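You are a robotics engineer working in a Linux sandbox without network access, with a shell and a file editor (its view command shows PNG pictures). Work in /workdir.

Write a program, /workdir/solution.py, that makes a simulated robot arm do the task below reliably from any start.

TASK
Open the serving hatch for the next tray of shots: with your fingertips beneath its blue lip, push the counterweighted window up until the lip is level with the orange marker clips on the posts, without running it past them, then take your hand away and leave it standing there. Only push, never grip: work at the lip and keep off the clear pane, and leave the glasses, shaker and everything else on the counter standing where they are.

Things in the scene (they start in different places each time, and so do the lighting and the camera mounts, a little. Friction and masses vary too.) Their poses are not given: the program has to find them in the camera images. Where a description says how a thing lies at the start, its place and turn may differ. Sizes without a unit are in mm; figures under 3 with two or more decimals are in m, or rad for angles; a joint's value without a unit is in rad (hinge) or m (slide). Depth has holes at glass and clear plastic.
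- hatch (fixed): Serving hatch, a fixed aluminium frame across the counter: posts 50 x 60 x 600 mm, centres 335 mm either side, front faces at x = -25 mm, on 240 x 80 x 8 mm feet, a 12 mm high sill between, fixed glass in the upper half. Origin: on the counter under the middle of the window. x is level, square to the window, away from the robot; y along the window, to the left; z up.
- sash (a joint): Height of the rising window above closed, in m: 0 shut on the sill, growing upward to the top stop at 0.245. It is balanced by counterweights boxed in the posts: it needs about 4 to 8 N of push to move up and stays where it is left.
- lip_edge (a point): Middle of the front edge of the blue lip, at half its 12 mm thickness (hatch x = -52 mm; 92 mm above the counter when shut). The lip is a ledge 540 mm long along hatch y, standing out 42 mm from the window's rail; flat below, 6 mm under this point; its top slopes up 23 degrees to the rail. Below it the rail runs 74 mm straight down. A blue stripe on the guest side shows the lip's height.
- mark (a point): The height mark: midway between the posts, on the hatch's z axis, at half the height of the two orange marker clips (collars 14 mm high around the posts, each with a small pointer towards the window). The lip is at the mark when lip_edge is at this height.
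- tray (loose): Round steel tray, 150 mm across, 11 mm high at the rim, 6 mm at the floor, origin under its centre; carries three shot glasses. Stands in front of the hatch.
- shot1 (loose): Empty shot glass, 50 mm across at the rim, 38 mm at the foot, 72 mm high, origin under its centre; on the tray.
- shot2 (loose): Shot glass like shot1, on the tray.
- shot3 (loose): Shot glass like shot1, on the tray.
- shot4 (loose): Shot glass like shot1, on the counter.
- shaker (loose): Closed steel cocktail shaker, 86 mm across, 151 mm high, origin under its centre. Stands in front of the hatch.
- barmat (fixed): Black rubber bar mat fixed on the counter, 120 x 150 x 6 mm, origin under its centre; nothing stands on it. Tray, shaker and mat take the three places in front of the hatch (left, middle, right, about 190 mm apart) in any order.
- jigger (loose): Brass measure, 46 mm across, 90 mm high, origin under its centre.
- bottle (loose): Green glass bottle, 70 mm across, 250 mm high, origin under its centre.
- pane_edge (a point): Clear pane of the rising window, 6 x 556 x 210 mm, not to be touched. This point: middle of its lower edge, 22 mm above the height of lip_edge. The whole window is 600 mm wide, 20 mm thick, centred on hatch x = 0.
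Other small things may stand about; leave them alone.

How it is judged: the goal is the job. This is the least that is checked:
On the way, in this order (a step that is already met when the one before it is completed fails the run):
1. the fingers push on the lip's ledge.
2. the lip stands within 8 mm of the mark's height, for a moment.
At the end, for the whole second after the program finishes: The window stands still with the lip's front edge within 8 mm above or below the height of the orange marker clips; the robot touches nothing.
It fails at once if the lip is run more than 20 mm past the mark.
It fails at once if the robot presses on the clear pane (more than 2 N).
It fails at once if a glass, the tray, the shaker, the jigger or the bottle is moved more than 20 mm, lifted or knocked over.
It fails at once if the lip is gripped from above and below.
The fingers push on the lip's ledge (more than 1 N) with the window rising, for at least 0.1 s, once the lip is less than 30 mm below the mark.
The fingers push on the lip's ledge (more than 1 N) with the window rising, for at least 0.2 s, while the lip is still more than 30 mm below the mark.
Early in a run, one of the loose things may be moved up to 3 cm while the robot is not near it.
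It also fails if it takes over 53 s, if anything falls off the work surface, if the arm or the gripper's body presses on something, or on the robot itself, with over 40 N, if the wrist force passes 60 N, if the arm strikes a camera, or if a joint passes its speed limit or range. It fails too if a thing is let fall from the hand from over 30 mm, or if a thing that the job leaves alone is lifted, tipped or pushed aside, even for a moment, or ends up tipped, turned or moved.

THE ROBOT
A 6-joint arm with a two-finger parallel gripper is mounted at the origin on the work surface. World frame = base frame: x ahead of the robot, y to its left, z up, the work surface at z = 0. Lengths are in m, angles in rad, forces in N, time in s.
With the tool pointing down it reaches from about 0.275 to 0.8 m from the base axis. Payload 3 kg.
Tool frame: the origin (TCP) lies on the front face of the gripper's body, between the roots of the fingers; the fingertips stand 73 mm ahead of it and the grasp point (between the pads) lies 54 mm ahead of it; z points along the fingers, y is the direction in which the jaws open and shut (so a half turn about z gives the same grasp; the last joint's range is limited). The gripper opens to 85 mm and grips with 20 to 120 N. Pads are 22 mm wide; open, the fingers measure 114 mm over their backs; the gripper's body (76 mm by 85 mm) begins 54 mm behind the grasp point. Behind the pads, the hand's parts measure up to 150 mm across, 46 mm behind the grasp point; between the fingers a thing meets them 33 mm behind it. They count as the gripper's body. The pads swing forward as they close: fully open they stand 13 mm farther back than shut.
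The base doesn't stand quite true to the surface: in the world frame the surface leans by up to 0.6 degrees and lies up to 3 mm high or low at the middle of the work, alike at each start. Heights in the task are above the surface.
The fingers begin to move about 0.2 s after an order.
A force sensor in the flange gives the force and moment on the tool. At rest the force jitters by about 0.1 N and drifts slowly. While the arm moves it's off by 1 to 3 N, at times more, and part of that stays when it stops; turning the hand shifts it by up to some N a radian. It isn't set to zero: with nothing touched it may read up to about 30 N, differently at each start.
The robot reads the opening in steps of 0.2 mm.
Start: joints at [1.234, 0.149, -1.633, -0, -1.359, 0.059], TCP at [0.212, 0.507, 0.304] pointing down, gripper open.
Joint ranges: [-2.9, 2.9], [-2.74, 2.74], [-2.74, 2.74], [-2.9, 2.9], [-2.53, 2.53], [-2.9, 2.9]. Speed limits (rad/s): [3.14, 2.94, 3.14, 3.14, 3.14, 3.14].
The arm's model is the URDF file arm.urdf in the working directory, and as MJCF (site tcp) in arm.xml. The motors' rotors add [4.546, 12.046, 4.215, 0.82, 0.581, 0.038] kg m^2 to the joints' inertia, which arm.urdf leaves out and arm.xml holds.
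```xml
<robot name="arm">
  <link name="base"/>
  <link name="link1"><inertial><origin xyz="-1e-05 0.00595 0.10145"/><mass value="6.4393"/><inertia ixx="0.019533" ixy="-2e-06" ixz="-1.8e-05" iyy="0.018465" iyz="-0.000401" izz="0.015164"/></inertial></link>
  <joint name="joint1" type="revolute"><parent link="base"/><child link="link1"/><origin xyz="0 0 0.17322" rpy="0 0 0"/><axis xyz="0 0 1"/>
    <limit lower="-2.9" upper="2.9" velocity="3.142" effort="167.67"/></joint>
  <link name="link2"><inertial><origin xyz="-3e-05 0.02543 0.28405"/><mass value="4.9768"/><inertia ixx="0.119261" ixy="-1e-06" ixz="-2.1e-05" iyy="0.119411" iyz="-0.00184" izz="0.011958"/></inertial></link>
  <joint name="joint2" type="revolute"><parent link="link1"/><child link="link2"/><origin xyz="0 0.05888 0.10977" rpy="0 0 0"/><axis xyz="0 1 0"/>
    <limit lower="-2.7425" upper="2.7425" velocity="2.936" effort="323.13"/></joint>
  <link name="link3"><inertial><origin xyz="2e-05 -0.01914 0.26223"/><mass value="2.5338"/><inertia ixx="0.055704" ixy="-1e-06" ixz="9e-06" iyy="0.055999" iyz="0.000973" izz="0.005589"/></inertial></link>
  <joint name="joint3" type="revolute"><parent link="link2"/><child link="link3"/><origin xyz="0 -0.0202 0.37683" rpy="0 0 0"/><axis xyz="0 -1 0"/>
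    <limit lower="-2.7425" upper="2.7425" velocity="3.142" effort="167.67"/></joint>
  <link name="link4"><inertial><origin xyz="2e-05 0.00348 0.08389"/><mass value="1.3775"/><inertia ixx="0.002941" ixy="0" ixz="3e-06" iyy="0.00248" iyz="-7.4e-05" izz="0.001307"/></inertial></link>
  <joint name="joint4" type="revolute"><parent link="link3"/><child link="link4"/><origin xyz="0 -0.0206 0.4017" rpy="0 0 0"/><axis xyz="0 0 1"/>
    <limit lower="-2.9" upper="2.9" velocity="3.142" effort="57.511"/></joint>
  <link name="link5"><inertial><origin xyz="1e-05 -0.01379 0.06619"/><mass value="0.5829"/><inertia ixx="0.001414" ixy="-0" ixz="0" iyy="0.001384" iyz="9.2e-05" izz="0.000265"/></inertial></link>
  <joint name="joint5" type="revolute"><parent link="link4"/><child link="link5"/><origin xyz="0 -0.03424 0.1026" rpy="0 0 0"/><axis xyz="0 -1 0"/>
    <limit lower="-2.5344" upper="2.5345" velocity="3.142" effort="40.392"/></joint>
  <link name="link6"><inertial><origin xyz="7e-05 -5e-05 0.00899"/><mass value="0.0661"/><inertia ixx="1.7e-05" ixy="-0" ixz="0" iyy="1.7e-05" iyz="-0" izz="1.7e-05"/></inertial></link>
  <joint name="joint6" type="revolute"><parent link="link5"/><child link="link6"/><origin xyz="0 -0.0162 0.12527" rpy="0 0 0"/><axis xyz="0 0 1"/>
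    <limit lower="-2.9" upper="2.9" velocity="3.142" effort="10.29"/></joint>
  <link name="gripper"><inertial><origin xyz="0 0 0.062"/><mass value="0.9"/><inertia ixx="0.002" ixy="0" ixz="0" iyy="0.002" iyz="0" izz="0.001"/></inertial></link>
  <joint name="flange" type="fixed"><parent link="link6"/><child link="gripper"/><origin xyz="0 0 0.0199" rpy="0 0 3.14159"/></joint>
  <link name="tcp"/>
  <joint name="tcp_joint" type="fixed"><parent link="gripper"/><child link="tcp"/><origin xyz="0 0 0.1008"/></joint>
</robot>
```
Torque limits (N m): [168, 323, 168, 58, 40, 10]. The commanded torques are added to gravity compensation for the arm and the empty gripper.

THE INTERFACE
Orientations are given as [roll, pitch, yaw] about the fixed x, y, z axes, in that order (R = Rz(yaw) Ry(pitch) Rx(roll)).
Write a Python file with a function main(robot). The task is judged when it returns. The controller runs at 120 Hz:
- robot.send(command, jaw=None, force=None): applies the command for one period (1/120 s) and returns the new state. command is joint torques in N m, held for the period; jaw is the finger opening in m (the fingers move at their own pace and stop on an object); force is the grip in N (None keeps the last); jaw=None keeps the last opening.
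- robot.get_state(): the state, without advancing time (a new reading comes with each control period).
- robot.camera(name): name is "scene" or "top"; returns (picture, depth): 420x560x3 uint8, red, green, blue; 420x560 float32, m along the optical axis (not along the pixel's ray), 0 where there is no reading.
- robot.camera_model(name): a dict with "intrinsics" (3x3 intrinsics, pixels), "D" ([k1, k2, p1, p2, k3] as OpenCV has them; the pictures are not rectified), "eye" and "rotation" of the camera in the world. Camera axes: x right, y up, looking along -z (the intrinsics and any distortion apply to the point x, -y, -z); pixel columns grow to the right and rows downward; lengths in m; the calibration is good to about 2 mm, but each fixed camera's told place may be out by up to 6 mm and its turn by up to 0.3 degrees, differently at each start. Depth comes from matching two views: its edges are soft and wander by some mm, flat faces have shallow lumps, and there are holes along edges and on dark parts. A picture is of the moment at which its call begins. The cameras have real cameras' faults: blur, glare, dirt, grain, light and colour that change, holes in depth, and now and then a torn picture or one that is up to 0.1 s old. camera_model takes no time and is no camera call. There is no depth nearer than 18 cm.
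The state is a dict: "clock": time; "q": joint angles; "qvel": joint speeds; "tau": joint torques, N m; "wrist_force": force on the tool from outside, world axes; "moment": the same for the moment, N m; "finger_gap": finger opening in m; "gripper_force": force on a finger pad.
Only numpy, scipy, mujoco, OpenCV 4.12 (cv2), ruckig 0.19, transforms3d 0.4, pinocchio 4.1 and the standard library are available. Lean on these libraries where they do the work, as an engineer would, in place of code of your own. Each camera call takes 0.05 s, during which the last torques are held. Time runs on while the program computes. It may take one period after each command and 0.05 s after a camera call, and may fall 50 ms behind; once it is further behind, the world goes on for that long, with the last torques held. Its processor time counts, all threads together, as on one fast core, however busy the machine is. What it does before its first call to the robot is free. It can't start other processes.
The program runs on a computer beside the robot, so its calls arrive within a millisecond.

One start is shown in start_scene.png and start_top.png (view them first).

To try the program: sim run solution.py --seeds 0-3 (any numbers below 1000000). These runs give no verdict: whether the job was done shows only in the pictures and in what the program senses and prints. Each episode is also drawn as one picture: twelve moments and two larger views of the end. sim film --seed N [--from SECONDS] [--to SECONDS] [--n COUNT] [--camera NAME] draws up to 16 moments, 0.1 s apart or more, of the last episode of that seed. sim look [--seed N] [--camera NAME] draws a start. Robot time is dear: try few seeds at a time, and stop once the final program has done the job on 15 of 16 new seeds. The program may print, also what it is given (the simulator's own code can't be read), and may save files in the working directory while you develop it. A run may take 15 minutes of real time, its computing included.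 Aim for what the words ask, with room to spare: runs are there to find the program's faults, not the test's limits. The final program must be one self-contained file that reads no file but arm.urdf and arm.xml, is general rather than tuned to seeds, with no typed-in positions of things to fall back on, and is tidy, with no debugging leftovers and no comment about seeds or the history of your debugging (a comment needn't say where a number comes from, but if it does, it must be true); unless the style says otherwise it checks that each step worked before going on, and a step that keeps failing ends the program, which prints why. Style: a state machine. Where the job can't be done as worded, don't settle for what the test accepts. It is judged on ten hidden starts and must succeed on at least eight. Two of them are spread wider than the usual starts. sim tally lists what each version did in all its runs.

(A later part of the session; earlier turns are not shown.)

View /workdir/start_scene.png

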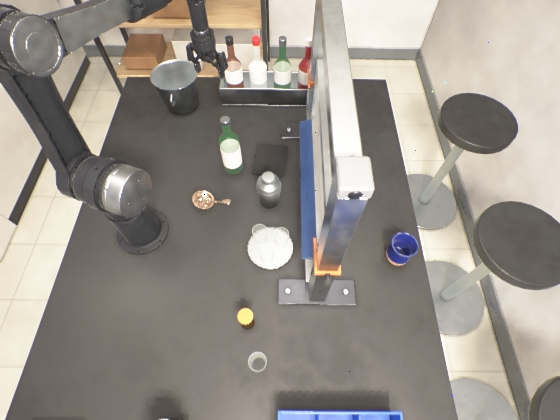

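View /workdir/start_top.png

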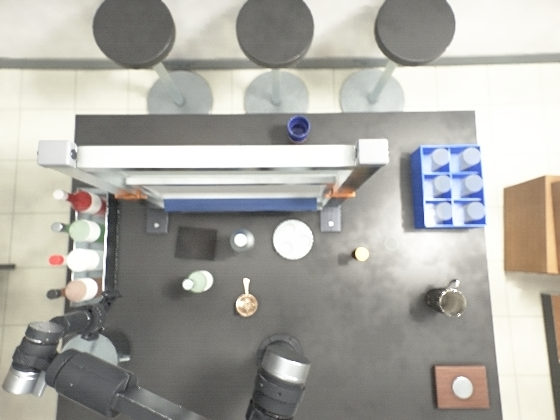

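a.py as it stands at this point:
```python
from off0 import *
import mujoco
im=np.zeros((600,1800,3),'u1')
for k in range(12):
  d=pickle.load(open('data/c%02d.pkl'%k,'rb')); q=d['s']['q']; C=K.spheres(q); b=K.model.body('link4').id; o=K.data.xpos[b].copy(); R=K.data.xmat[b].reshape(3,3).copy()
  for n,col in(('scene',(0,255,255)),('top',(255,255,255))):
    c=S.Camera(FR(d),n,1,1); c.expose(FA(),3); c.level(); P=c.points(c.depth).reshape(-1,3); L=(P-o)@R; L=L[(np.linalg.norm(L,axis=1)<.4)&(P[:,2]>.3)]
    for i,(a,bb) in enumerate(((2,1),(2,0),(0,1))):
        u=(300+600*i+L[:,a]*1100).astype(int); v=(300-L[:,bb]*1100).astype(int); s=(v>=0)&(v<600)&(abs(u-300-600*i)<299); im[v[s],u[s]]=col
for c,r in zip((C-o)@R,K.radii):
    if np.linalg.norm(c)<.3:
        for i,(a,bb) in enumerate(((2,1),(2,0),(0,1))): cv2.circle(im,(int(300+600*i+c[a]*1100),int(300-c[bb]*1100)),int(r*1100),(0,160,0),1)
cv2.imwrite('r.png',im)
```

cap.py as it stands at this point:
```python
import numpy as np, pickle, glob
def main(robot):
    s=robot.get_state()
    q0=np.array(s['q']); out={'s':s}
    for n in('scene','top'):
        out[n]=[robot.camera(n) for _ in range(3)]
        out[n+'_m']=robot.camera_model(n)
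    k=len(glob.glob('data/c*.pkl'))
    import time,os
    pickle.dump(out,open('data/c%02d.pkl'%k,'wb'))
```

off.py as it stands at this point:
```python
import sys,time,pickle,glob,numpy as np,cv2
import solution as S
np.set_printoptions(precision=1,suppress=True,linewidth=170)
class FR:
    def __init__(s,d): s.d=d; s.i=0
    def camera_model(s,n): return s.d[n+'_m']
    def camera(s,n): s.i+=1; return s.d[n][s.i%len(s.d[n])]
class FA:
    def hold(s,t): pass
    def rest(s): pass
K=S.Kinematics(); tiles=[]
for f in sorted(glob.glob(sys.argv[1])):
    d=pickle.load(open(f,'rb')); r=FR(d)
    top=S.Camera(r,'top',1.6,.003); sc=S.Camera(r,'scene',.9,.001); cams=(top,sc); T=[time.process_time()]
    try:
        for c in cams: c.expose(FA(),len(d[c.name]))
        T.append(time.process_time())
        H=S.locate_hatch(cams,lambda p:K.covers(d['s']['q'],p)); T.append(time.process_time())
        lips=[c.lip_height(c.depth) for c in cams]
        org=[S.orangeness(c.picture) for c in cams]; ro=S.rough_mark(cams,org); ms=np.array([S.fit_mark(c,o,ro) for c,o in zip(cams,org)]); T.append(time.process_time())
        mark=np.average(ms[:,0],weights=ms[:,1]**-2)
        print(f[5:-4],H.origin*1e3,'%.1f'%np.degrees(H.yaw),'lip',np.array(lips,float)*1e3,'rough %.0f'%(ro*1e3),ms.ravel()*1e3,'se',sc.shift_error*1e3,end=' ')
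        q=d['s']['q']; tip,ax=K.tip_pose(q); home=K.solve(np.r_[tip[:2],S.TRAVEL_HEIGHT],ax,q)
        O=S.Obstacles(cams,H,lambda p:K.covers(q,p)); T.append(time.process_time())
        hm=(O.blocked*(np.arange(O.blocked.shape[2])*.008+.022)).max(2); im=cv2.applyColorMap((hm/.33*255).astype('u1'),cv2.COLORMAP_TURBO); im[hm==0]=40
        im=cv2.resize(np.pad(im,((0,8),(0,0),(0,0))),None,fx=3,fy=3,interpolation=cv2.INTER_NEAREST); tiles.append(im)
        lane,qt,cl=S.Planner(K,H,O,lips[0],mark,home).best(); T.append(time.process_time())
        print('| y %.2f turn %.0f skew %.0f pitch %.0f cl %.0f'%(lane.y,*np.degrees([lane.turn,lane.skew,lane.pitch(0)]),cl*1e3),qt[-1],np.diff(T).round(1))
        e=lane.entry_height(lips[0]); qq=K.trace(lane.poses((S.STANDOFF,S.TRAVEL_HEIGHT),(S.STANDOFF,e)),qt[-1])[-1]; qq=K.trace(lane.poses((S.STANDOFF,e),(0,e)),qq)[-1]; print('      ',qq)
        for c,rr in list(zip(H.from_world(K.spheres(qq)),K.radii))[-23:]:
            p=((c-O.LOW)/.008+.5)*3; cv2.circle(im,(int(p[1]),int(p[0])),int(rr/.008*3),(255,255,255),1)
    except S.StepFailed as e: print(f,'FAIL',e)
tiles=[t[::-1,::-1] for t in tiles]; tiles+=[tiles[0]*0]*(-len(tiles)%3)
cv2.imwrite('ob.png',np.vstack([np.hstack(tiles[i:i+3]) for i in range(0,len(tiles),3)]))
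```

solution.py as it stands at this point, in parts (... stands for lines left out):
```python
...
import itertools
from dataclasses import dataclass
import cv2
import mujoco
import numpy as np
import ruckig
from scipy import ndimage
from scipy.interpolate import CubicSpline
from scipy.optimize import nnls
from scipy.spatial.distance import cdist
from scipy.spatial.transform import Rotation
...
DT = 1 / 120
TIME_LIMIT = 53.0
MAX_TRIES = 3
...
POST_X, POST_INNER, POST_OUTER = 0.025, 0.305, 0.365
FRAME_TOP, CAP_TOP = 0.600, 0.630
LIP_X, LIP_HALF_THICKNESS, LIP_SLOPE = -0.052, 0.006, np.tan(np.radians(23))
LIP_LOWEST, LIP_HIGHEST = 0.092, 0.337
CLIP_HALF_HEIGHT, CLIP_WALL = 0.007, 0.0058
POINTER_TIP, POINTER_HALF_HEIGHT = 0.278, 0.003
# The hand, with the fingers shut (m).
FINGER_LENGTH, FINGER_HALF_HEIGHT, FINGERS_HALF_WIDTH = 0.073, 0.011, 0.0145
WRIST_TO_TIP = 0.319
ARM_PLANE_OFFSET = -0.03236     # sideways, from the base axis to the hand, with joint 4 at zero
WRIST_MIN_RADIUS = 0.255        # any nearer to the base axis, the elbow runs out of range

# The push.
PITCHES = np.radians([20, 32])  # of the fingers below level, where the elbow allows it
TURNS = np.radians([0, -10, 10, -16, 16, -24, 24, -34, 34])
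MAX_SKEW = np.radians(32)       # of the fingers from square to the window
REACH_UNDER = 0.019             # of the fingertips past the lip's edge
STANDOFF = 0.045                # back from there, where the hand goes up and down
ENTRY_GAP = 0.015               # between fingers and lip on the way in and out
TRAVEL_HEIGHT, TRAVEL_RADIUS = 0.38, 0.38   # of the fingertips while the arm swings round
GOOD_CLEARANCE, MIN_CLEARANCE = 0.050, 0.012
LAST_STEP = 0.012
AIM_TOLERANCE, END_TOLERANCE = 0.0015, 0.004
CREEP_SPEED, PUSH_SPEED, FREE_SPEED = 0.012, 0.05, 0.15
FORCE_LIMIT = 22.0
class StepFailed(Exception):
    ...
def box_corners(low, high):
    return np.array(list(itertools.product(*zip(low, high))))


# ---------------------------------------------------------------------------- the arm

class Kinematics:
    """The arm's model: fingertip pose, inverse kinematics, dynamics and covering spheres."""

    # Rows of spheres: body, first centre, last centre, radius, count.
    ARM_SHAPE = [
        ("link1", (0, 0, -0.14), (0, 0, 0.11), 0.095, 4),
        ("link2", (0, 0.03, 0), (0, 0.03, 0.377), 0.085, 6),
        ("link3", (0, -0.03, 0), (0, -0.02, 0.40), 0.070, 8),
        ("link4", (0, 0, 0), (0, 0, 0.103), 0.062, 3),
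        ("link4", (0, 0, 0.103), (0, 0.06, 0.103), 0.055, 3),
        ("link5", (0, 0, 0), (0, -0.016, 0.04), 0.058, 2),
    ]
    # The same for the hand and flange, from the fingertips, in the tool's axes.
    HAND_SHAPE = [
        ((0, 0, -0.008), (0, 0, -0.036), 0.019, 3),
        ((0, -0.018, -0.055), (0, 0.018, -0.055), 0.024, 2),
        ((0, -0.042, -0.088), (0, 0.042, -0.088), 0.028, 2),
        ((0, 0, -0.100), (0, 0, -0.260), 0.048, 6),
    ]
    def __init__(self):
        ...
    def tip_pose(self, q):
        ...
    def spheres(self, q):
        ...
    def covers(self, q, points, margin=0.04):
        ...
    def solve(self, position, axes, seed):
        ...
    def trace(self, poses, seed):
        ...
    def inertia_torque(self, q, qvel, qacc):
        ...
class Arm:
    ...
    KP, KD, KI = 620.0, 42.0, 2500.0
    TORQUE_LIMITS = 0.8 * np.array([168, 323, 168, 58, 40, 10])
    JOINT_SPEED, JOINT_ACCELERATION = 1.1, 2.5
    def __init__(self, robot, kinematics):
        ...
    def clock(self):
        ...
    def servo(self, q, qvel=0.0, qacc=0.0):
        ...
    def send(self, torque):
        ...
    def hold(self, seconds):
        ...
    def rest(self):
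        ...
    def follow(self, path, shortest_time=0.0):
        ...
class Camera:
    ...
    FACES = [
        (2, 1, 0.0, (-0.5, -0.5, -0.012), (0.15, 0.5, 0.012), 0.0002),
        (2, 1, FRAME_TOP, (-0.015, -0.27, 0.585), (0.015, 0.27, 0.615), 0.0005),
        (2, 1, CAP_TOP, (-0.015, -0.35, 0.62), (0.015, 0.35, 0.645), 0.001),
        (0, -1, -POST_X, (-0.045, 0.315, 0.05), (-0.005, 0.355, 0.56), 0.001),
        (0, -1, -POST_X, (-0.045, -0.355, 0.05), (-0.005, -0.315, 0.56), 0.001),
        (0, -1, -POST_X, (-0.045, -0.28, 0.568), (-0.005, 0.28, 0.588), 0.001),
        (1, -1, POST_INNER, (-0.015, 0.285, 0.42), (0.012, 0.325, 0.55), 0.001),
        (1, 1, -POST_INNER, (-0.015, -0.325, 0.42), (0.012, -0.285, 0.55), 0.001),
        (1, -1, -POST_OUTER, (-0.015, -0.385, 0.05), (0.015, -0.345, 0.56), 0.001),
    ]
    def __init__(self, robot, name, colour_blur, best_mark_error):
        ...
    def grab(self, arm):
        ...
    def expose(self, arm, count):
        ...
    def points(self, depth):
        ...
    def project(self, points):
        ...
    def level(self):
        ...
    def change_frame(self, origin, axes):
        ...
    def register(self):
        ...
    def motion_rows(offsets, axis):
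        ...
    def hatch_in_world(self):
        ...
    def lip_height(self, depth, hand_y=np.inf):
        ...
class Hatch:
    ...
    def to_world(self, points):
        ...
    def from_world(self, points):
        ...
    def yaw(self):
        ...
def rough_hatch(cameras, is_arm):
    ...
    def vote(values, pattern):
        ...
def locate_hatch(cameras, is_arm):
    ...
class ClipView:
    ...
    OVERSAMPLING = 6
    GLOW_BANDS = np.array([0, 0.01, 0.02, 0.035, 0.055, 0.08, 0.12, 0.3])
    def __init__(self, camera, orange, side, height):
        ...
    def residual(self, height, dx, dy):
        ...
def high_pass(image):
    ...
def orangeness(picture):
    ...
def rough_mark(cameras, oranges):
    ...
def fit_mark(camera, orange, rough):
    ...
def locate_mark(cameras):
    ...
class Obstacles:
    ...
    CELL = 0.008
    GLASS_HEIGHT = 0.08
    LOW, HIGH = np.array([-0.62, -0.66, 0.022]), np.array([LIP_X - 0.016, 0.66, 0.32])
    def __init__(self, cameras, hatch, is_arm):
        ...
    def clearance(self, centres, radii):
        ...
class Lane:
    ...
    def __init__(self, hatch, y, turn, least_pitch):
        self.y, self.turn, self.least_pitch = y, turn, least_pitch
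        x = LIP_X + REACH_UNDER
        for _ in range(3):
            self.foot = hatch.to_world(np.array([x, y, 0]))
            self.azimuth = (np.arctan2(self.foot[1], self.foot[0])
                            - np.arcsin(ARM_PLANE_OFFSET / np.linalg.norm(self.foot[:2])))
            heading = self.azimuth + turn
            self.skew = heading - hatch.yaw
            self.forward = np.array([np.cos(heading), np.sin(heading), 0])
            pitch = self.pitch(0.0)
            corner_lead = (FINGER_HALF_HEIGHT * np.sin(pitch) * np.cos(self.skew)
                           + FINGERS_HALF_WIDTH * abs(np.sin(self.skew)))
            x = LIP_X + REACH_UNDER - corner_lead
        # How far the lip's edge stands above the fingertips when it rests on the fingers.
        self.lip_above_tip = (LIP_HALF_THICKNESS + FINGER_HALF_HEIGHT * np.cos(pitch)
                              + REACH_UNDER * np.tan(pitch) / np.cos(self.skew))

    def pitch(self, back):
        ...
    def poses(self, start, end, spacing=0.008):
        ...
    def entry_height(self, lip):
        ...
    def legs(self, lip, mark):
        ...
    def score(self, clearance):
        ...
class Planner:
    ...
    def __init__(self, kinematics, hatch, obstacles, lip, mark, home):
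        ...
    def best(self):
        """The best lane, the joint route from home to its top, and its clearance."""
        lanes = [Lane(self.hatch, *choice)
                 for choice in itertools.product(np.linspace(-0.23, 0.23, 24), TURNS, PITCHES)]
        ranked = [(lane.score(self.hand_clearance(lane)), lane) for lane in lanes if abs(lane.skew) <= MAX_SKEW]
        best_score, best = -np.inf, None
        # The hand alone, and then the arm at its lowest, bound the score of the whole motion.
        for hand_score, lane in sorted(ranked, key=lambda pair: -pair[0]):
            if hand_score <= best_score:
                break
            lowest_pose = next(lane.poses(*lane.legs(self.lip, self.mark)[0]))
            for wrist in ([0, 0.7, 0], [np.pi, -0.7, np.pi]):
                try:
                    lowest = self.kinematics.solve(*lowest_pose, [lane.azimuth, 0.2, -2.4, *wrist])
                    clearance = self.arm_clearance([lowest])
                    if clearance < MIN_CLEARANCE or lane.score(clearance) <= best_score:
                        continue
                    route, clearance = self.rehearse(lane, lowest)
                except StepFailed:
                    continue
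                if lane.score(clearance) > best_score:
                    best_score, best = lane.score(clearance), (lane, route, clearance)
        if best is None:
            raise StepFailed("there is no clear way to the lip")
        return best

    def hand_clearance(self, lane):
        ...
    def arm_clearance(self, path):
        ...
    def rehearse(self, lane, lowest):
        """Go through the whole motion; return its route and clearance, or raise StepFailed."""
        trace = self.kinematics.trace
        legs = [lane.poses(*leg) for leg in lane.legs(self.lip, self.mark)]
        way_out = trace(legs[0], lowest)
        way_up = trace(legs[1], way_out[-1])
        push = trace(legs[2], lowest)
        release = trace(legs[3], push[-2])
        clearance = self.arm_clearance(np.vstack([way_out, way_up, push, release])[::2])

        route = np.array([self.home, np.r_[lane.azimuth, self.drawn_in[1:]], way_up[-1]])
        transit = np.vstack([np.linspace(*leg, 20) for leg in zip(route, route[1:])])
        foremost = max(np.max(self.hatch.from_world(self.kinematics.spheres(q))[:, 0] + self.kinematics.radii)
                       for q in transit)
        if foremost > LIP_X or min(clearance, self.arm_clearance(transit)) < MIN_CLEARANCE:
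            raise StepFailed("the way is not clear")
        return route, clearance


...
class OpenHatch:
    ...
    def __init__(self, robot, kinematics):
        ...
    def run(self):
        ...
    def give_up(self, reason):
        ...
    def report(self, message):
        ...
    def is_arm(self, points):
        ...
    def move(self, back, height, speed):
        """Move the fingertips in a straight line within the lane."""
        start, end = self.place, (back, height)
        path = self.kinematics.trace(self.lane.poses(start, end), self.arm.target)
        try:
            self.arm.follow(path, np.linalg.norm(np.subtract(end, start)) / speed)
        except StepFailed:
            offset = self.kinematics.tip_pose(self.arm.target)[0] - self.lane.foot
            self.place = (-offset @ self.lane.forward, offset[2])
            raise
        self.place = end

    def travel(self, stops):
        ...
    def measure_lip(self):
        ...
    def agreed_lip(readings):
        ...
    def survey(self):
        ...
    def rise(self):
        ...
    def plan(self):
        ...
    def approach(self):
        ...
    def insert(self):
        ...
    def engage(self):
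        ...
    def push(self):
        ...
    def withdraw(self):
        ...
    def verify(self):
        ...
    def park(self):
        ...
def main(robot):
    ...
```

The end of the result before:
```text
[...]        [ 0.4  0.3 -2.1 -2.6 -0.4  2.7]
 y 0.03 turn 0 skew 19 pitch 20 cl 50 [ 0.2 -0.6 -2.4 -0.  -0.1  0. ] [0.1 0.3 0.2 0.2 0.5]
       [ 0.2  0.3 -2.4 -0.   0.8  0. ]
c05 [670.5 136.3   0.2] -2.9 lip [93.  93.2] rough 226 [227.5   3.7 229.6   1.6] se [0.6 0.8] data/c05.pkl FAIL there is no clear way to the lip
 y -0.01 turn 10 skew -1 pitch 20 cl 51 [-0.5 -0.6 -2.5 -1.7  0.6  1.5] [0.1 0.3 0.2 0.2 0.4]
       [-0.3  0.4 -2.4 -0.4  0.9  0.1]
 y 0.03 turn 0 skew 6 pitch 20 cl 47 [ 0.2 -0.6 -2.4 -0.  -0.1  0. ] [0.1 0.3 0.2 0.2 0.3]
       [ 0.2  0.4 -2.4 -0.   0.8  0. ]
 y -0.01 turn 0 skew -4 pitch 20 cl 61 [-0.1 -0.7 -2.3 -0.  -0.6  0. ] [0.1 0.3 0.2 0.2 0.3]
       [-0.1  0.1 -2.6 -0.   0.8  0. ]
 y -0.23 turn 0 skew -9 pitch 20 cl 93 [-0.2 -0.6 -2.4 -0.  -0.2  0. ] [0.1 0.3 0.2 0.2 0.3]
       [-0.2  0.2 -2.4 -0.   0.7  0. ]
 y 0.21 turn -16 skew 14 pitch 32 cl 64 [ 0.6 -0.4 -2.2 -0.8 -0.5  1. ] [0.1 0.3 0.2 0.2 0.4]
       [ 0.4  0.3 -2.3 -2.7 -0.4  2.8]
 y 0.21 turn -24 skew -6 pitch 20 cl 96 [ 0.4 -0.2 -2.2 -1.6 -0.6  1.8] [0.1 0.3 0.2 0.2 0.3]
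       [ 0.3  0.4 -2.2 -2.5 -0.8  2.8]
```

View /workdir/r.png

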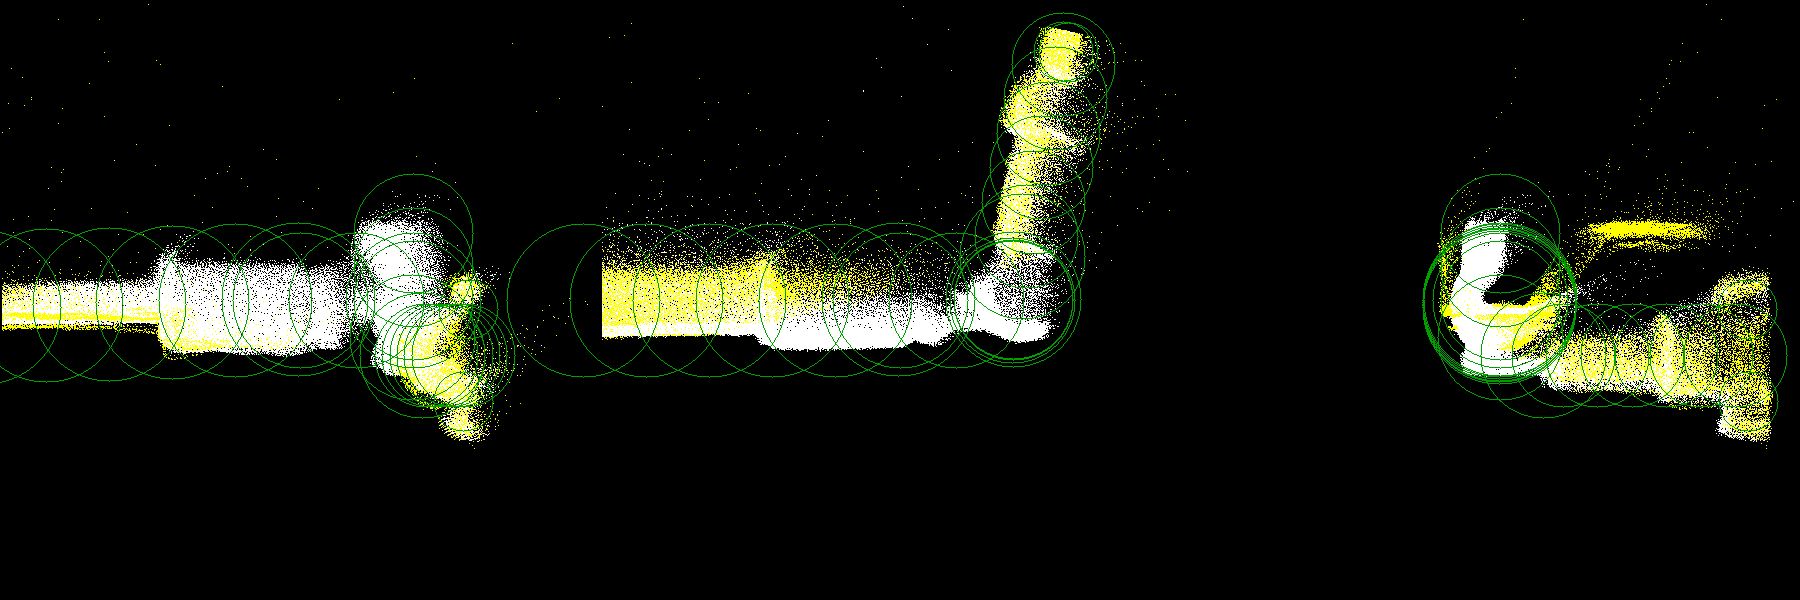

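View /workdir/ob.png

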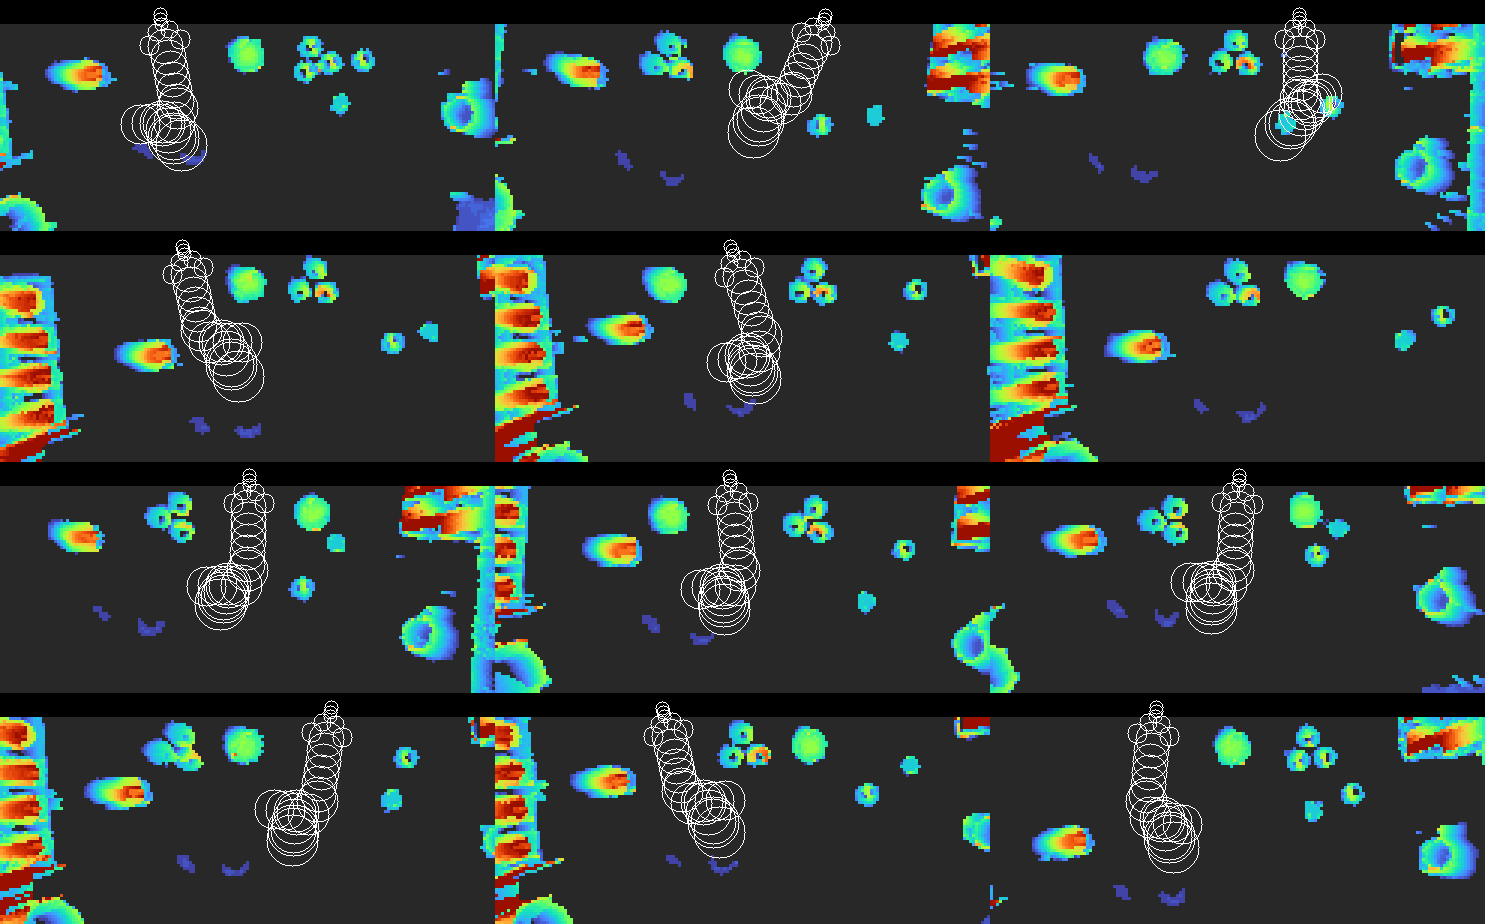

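```bash
cd /workdir; cat > p.py <<'E'
s=open('solution.py').read()
def rep(a,b):
    global s
    assert a in s,a
    s=s.replace(a,b)
a=s.index('        ("link3"'); b=s.index('    ]\n    # The same')
s=s[:a]+'''        ("link3", (0, -0.02, 0), (0, -0.02, 0.40), 0.052, 12),
        ("link4", (0, 0, 0.03), (0, 0, 0.06), 0.048, 2),
        ("link4", (0, -0.03, 0.097), (0, 0.045, 0.097), 0.048, 4),
        ("link5", (0, -0.016, 0.01), (0, -0.016, 0.04), 0.042, 2),
'''+s[b:]
rep('''        ((0, 0, -0.100), (0, 0, -0.260), 0.048, 6),''','''        ((0, 0, -0.100), (0, 0, -0.165), 0.046, 4),
        ((0, 0, -0.195), (0, 0, -0.255), 0.038, 3),''')
rep("[20, 32])  # of","[20, 31, 42])  # of")
rep("REACH_UNDER = 0.019             # of the fingertips past the lip's edge","FINGER_UNDER = 0.021            # length of finger that goes under the lip\nLEAST_REACH = 0.015             # of the fingertips past the lip's edge")
rep("        x = LIP_X + REACH_UNDER\n","        x = LIP_X + LEAST_REACH\n")
rep("            x = LIP_X + REACH_UNDER - corner_lead","            reach = max(LEAST_REACH, FINGER_UNDER * np.cos(pitch) * np.cos(self.skew))\n            x = LIP_X + reach - corner_lead")
rep("+ REACH_UNDER * np.tan","+ reach * np.tan")
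open('solution.py','w').write(s)
s=s.replace('''                except StepFailed:
                    continue
                if lane.score''','''                except StepFailed as e:
                    if hand_score>.02 and 'clearance' in dir(): print('\\n  ',round(lane.y,2),np.degrees([lane.turn,lane.least_pitch]),wrist[0],e,round(clearance,3),round(hand_score,3),end='')
                    continue
                if lane.score''').replace('"the way is not clear"','f"notclear {foremost:.3f} {clearance:.3f} {self.arm_clearance(transit):.3f} {way_up[-1]}"')
open('dbg.py','w').write(s)
E
python3 p.py;  export OMP_NUM_THREADS=1 OPENBLAS_NUM_THREADS=1; python3 off.py 'data/c*.pkl' | cut -d'|' -f2;  sed 's/import solution/import dbg/;s/ob.png/ob2.png/' off.py > a.py; python3 a.py 'data/c0[25].pkl' | cut -c1-170 | head -70
```

```text
 y 0.19 turn -34 skew -11 pitch 20 cl 77 [ 0.8 -0.4 -2.4 -1.4 -1.   1.8] [0.1 0.3 0.2 0.2 0.5]
       [ 0.5  0.3 -2.4 -2.1 -1.   2.8]
 y -0.23 turn 0 skew -23 pitch 31 cl 59 [-0.3 -0.3 -2.1 -0.  -0.3  0. ] [0.1 0.3 0.2 0.2 0.5]
       [-0.3  0.3 -2.2 -0.   0.4  0. ]
 y -0.19 turn 16 skew -9 pitch 42 cl 50 [-0.6 -0.2 -1.8  0.5 -0.8 -0.7] [0.1 0.3 0.2 0.2 0.4]
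       [-0.6  0.3 -2.   1.2 -0.4 -1.6]
 y 0.17 turn -16 skew 13 pitch 31 cl 38 [ 0.6 -0.2 -2.1 -0.9 -0.5  1.1] [0.1 0.2 0.1 0.2 0.6]
       [ 0.4  0.3 -2.1 -2.6 -0.4  2.8]
 y 0.03 turn 0 skew 19 pitch 20 cl 50 [ 0.2 -0.6 -2.4 -0.  -0.1  0. ] [0.1 0.2 0.1 0.2 0.6]
       [ 0.2  0.3 -2.4 -0.   0.8  0. ]
 y 0.19 turn -16 skew 17 pitch 42 cl 28 [ 0.7 -0.2 -1.9 -0.5 -0.7  0.7] [0.1 0.3 0.1 0.2 0.4]
       [ 0.5  0.4 -2.1 -2.3 -0.2  2.4]
 y -0.01 turn 0 skew -11 pitch 20 cl 55 [-0.1 -0.6 -2.4 -0.  -0.2  0. ] [0.1 0.3 0.2 0.2 0.3]
       [-0.1  0.4 -2.4 -0.   0.9  0. ]
 y 0.01 turn 0 skew 4 pitch 31 cl 50 [ 0.1 -0.6 -2.2 -0.  -0.4  0. ] [0.1 0.2 0.1 0.1 0.4]
       [ 0.1  0.2 -2.4 -0.   0.5  0. ]
 y -0.01 turn 0 skew -4 pitch 20 cl 61 [-0.1 -0.7 -2.3 -0.  -0.6  0. ] [0.1 0.2 0.1 0.1 0.3]
       [-0.1  0.1 -2.6 -0.   0.8  0. ]
 y -0.23 turn 0 skew -9 pitch 20 cl 93 [-0.2 -0.6 -2.4 -0.  -0.2  0. ] [0.1 0.3 0.1 0.2 0.3]
       [-0.2  0.2 -2.4 -0.   0.7  0. ]
 y 0.15 turn -34 skew -9 pitch 20 cl 48 [ 0.7 -0.2 -2.2 -1.4 -0.9  1.8] [0.1 0.2 0.2 0.2 0.4]
       [ 0.6  0.4 -2.3 -2.1 -0.9  2.7]
 y 0.23 turn -24 skew -5 pitch 20 cl 100 [ 0.5 -0.2 -2.2 -1.6 -0.6  1.8] [0.1 0.3 0.1 0.1 0.4]
       [ 0.3  0.4 -2.2 -2.5 -0.8  2.8]
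c02 [ 651.5 -112.     1.3] 1.2 lip [127.8 128.5] rough 240 [237.2   4.2 241.2   1.9] se [0.7 0.9] 
   -0.19 [16. 42.] 0 notclear -0.024 0.034 0.063 [-0.8 -0.2 -2.  -2.4  0.8  2.1] 0.034 0.036| y -0.19 turn 16 skew -9 pitch 42 cl 50 [-0.6 -0.2 -1.8  0.5 -0.8 -0.7] [0.1 
       [-0.6  0.3 -2.   1.2 -0.4 -1.6]
c05 [670.5 136.3   0.2] -2.9 lip [93.  93.2] rough 226 [227.5   3.7 229.6   1.6] se [0.6 0.8] 
   0.23 [-10.  31.] 3.141592653589793 a pose is out of the arm's reach -0.046 0.028
   0.23 [-10.  20.] 3.141592653589793 a pose is out of the arm's reach -0.033 0.026
   0.21 [-10.  42.] 0 a pose is out of the arm's reach 0.047 0.023
   0.21 [-10.  42.] 3.141592653589793 a pose is out of the arm's reach 0.036 0.023
   0.23 [-10.  42.] 0 a pose is out of the arm's reach 0.036 0.023
   0.23 [-10.  42.] 3.141592653589793 a pose is out of the arm's reach 0.039 0.023| y 0.19 turn -16 skew 17 pitch 42 cl 28 [ 0.7 -0.2 -1.9 -0.5 -0.7  0.7] [0.1 0.3 0.1 0.
       [ 0.5  0.4 -2.1 -2.3 -0.2  2.4]
```

```bash
cd /workdir; cat > dev.py <<'E'
import sys,glob,pickle,numpy as np
sys.path.insert(0,'/workdir')
import solution as S
class Spy:
    def __init__(s,r): s.r=r; s.log=[]; s.fr=[]; s.job=None
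    def __getattr__(s,n): return getattr(s.r,n)
    def send(s,*a,**k):
        st=s.r.send(*a,**k); s.log.append(np.r_[st['clock'],st['q'],s.job.arm.target,st['wrist_force'],a[0],st['finger_gap']]); return st
    def camera(s,n):
        f=s.r.camera(n); s.fr.append((s.r.get_state()['clock'],n,f)); return f
def main(robot):
    sp=Spy(robot); s0=robot.get_state(); sp.job=job=S.OpenHatch(sp,S.Kinematics())
    try: job.run()
    finally:
        d={'s':s0,'log':np.array(sp.log),'fr':sp.fr[14:],'hatch':None if job.hatch is None else (job.hatch.origin,job.hatch.axes),'mark':job.mark}
        for n in('scene','top'): d[n]=[f for t,m,f in sp.fr if m==n][:7]; d[n+'_m']=robot.camera_model(n); d[n+'_end']=robot.camera(n)
        f='data/r%03d.pkl'%len(glob.glob('data/r0*.pkl')); pickle.dump(d,open(f,'wb')); print(f)
E
sim run dev.py --seeds 8,5 2>&1 || sim run dev.py --seeds 8; ls pics
```

```text
seed 8: stopped at 29.57 s: the program stopped with an error, or used up its computing time (29.57 s, 0.68 s of it while the program computed)
  peaks (forces smoothed over 0.04 s; joint_speed as a share of its limit): {'wrist_N': 12.08, 'joint_speed': 0.35}
  printed:
    Traceback (most recent call last):
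      File "/workdir/dev.py", line 17, in main
        f='data/r%03d.pkl'%len(glob.glob('data/r0*.pkl')); pickle.dump(d,open(f,'wb')); print(f)
                                                           ~~~~~~~~~~~^^^^^^^^^^^^^^^^
    OSError: [Errno 27] File too large
    [  1.7 s] lip at 95.8 mm, mark at 232.7 +/- 1.2 mm
    [  4.2 s] lane at y = 30 mm, 6 deg from square, 53 mm clear
    [ 16.7 s] lip engaged, at 104.8 mm
    [ 20.1 s] pushed 115.9 mm, lip at 219.3 mm
    [ 22.4 s] pushed 13.4 mm, lip at 234.0 mm
    [ 25.4 s] hand off, lip +1.2 mm from the mark
    [ 29.5 s] done
seed 5: stopped at 43.62 s: the program stopped with an error, or used up its computing time (43.62 s, 0.61 s of it while the program computed)
  peaks (forces smoothed over 0.04 s; joint_speed as a share of its limit): {'wrist_N': 26.04, 'joint_speed': 0.35}
  printed:
    Traceback (most recent call last):
      File "/workdir/dev.py", line 17, in main
        f='data/r%03d.pkl'%len(glob.glob('data/r0*.pkl')); pickle.dump(d,open(f,'wb')); print(f)
                                                           ~~~~~~~~~~~^^^^^^^^^^^^^^^^
    OSError: [Errno 27] File too large
    [  1.7 s] lip at 93.1 mm, mark at 229.1 +/- 1.4 mm
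    [  4.2 s] lane at y = 190 mm, 17 deg from square, 31 mm clear
    [ 16.8 s] lip engaged, at 96.5 mm
    [ 18.9 s] push failed: the hand met an unexpected force
    [ 25.2 s] hand off, lip -56.3 mm from the mark
    [ 32.5 s] lip engaged, at 176.6 mm
    [ 34.4 s] pushed 40.5 mm, lip at 217.5 mm
    [ 36.5 s] pushed 11.6 mm, lip at 228.5 mm
    [ 39.8 s] hand off, lip -0.1 mm from the mark
    [ 43.5 s] done
seed 5 drawn, picture: /workdir/pics/film_14_5.png
seed 8 drawn, picture: /workdir/pics/film_14_8.png
2 run
film_14_5.png
film_14_8.png
look_2.png
```

View /workdir/pics/film_14_5.png

View /workdir/pics/film_14_8.png

```bash
cd /workdir; ls -la data/r0*; rm data/r0*; sim film --seed 5 --from 16 --to 19.5 --n 6
```

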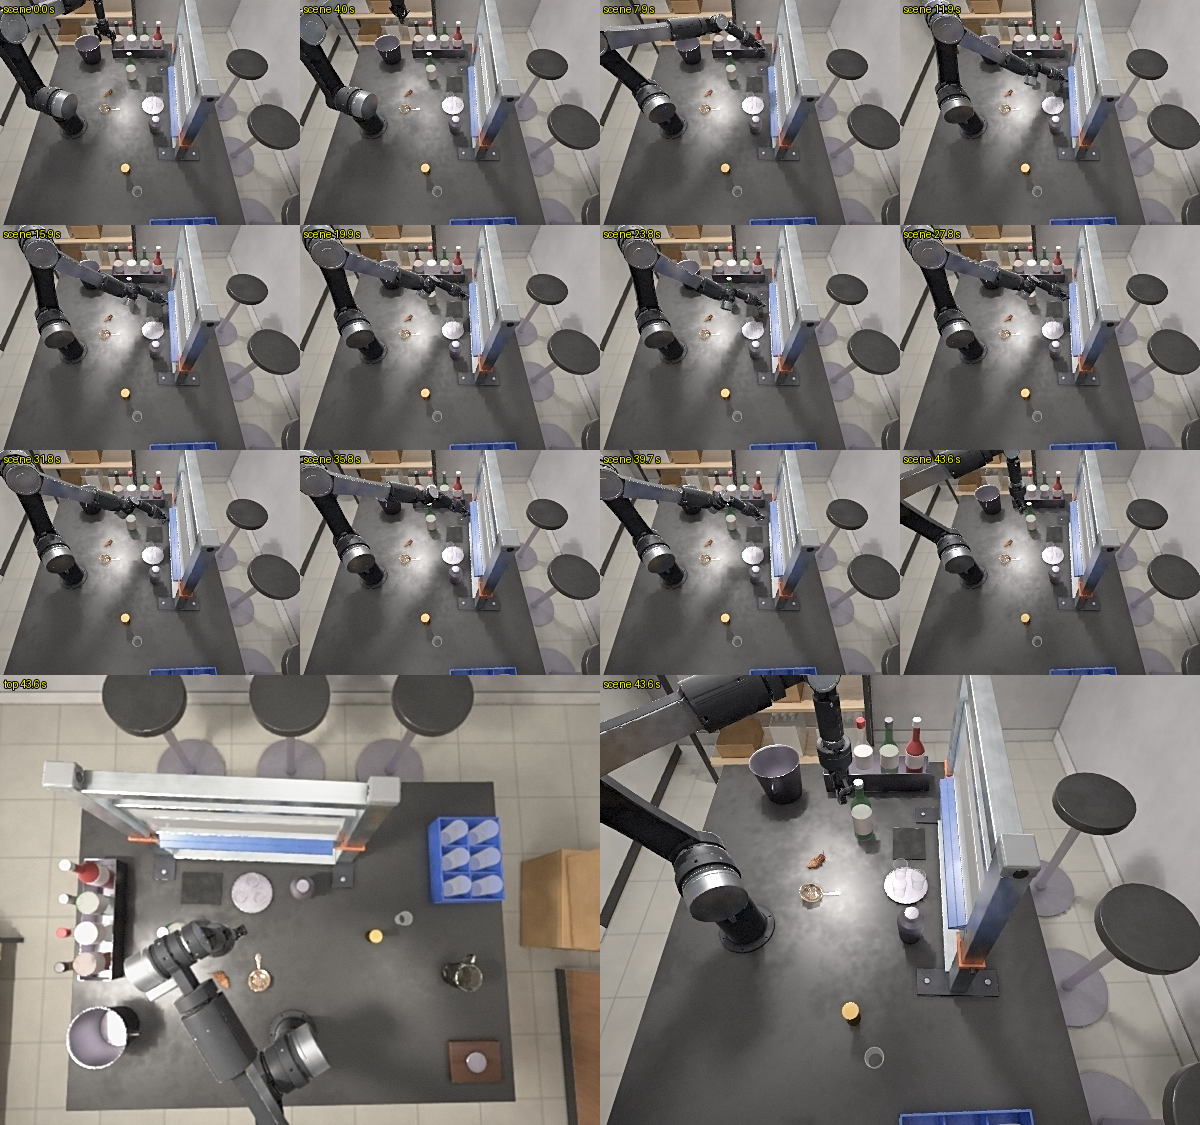

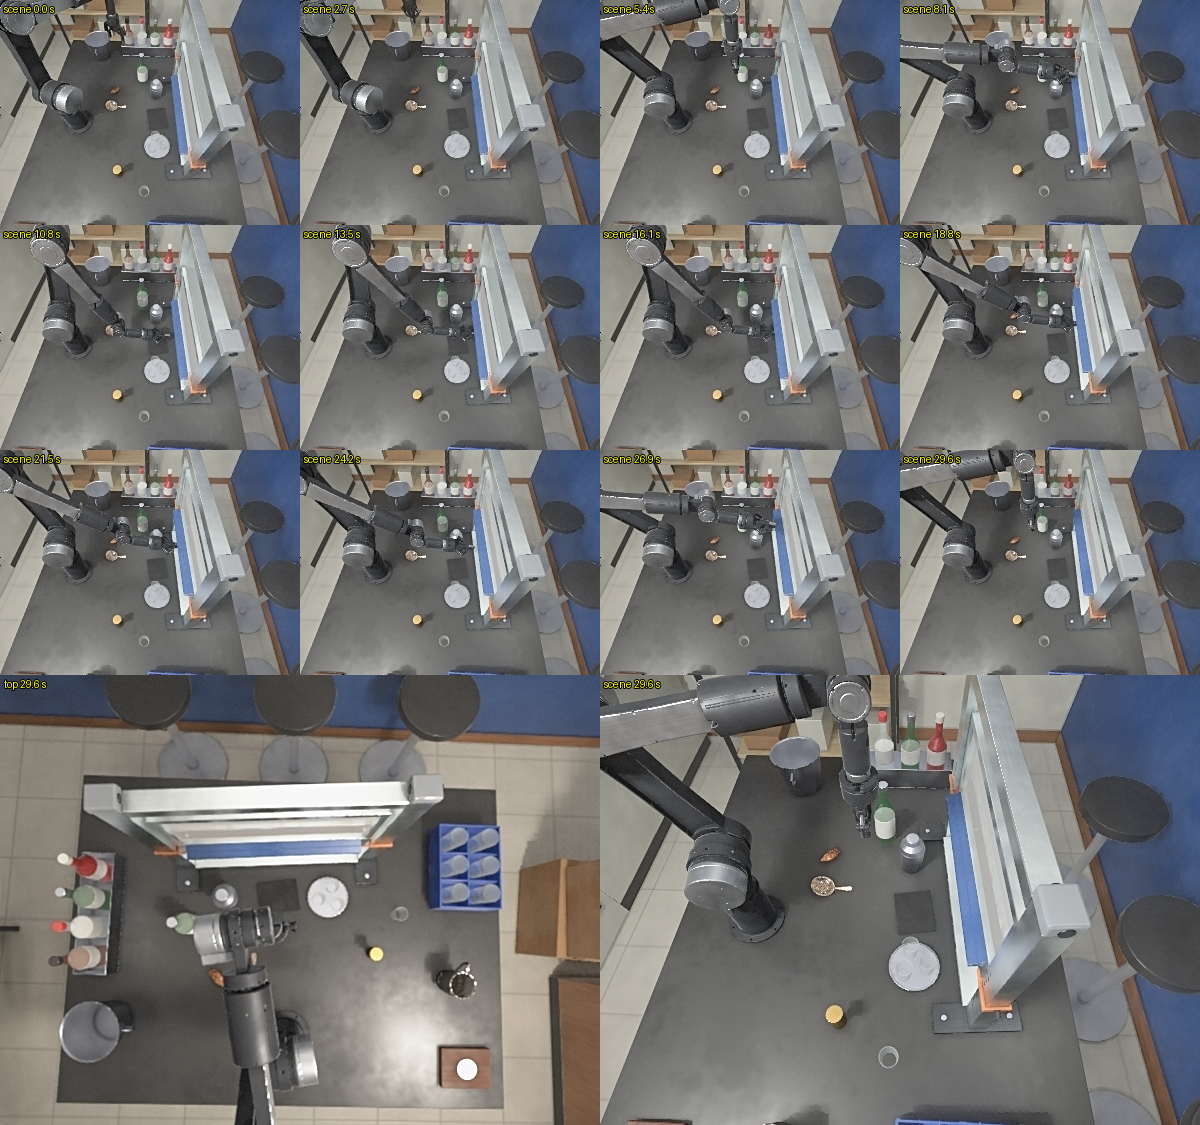

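```text
-rw-r--r-- 1 agent agent 67108864 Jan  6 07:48 data/r000.pkl
-rw-r--r-- 1 agent agent 67108864 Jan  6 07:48 data/r001.pkl
picture: /workdir/pics/part_0_5.png
```

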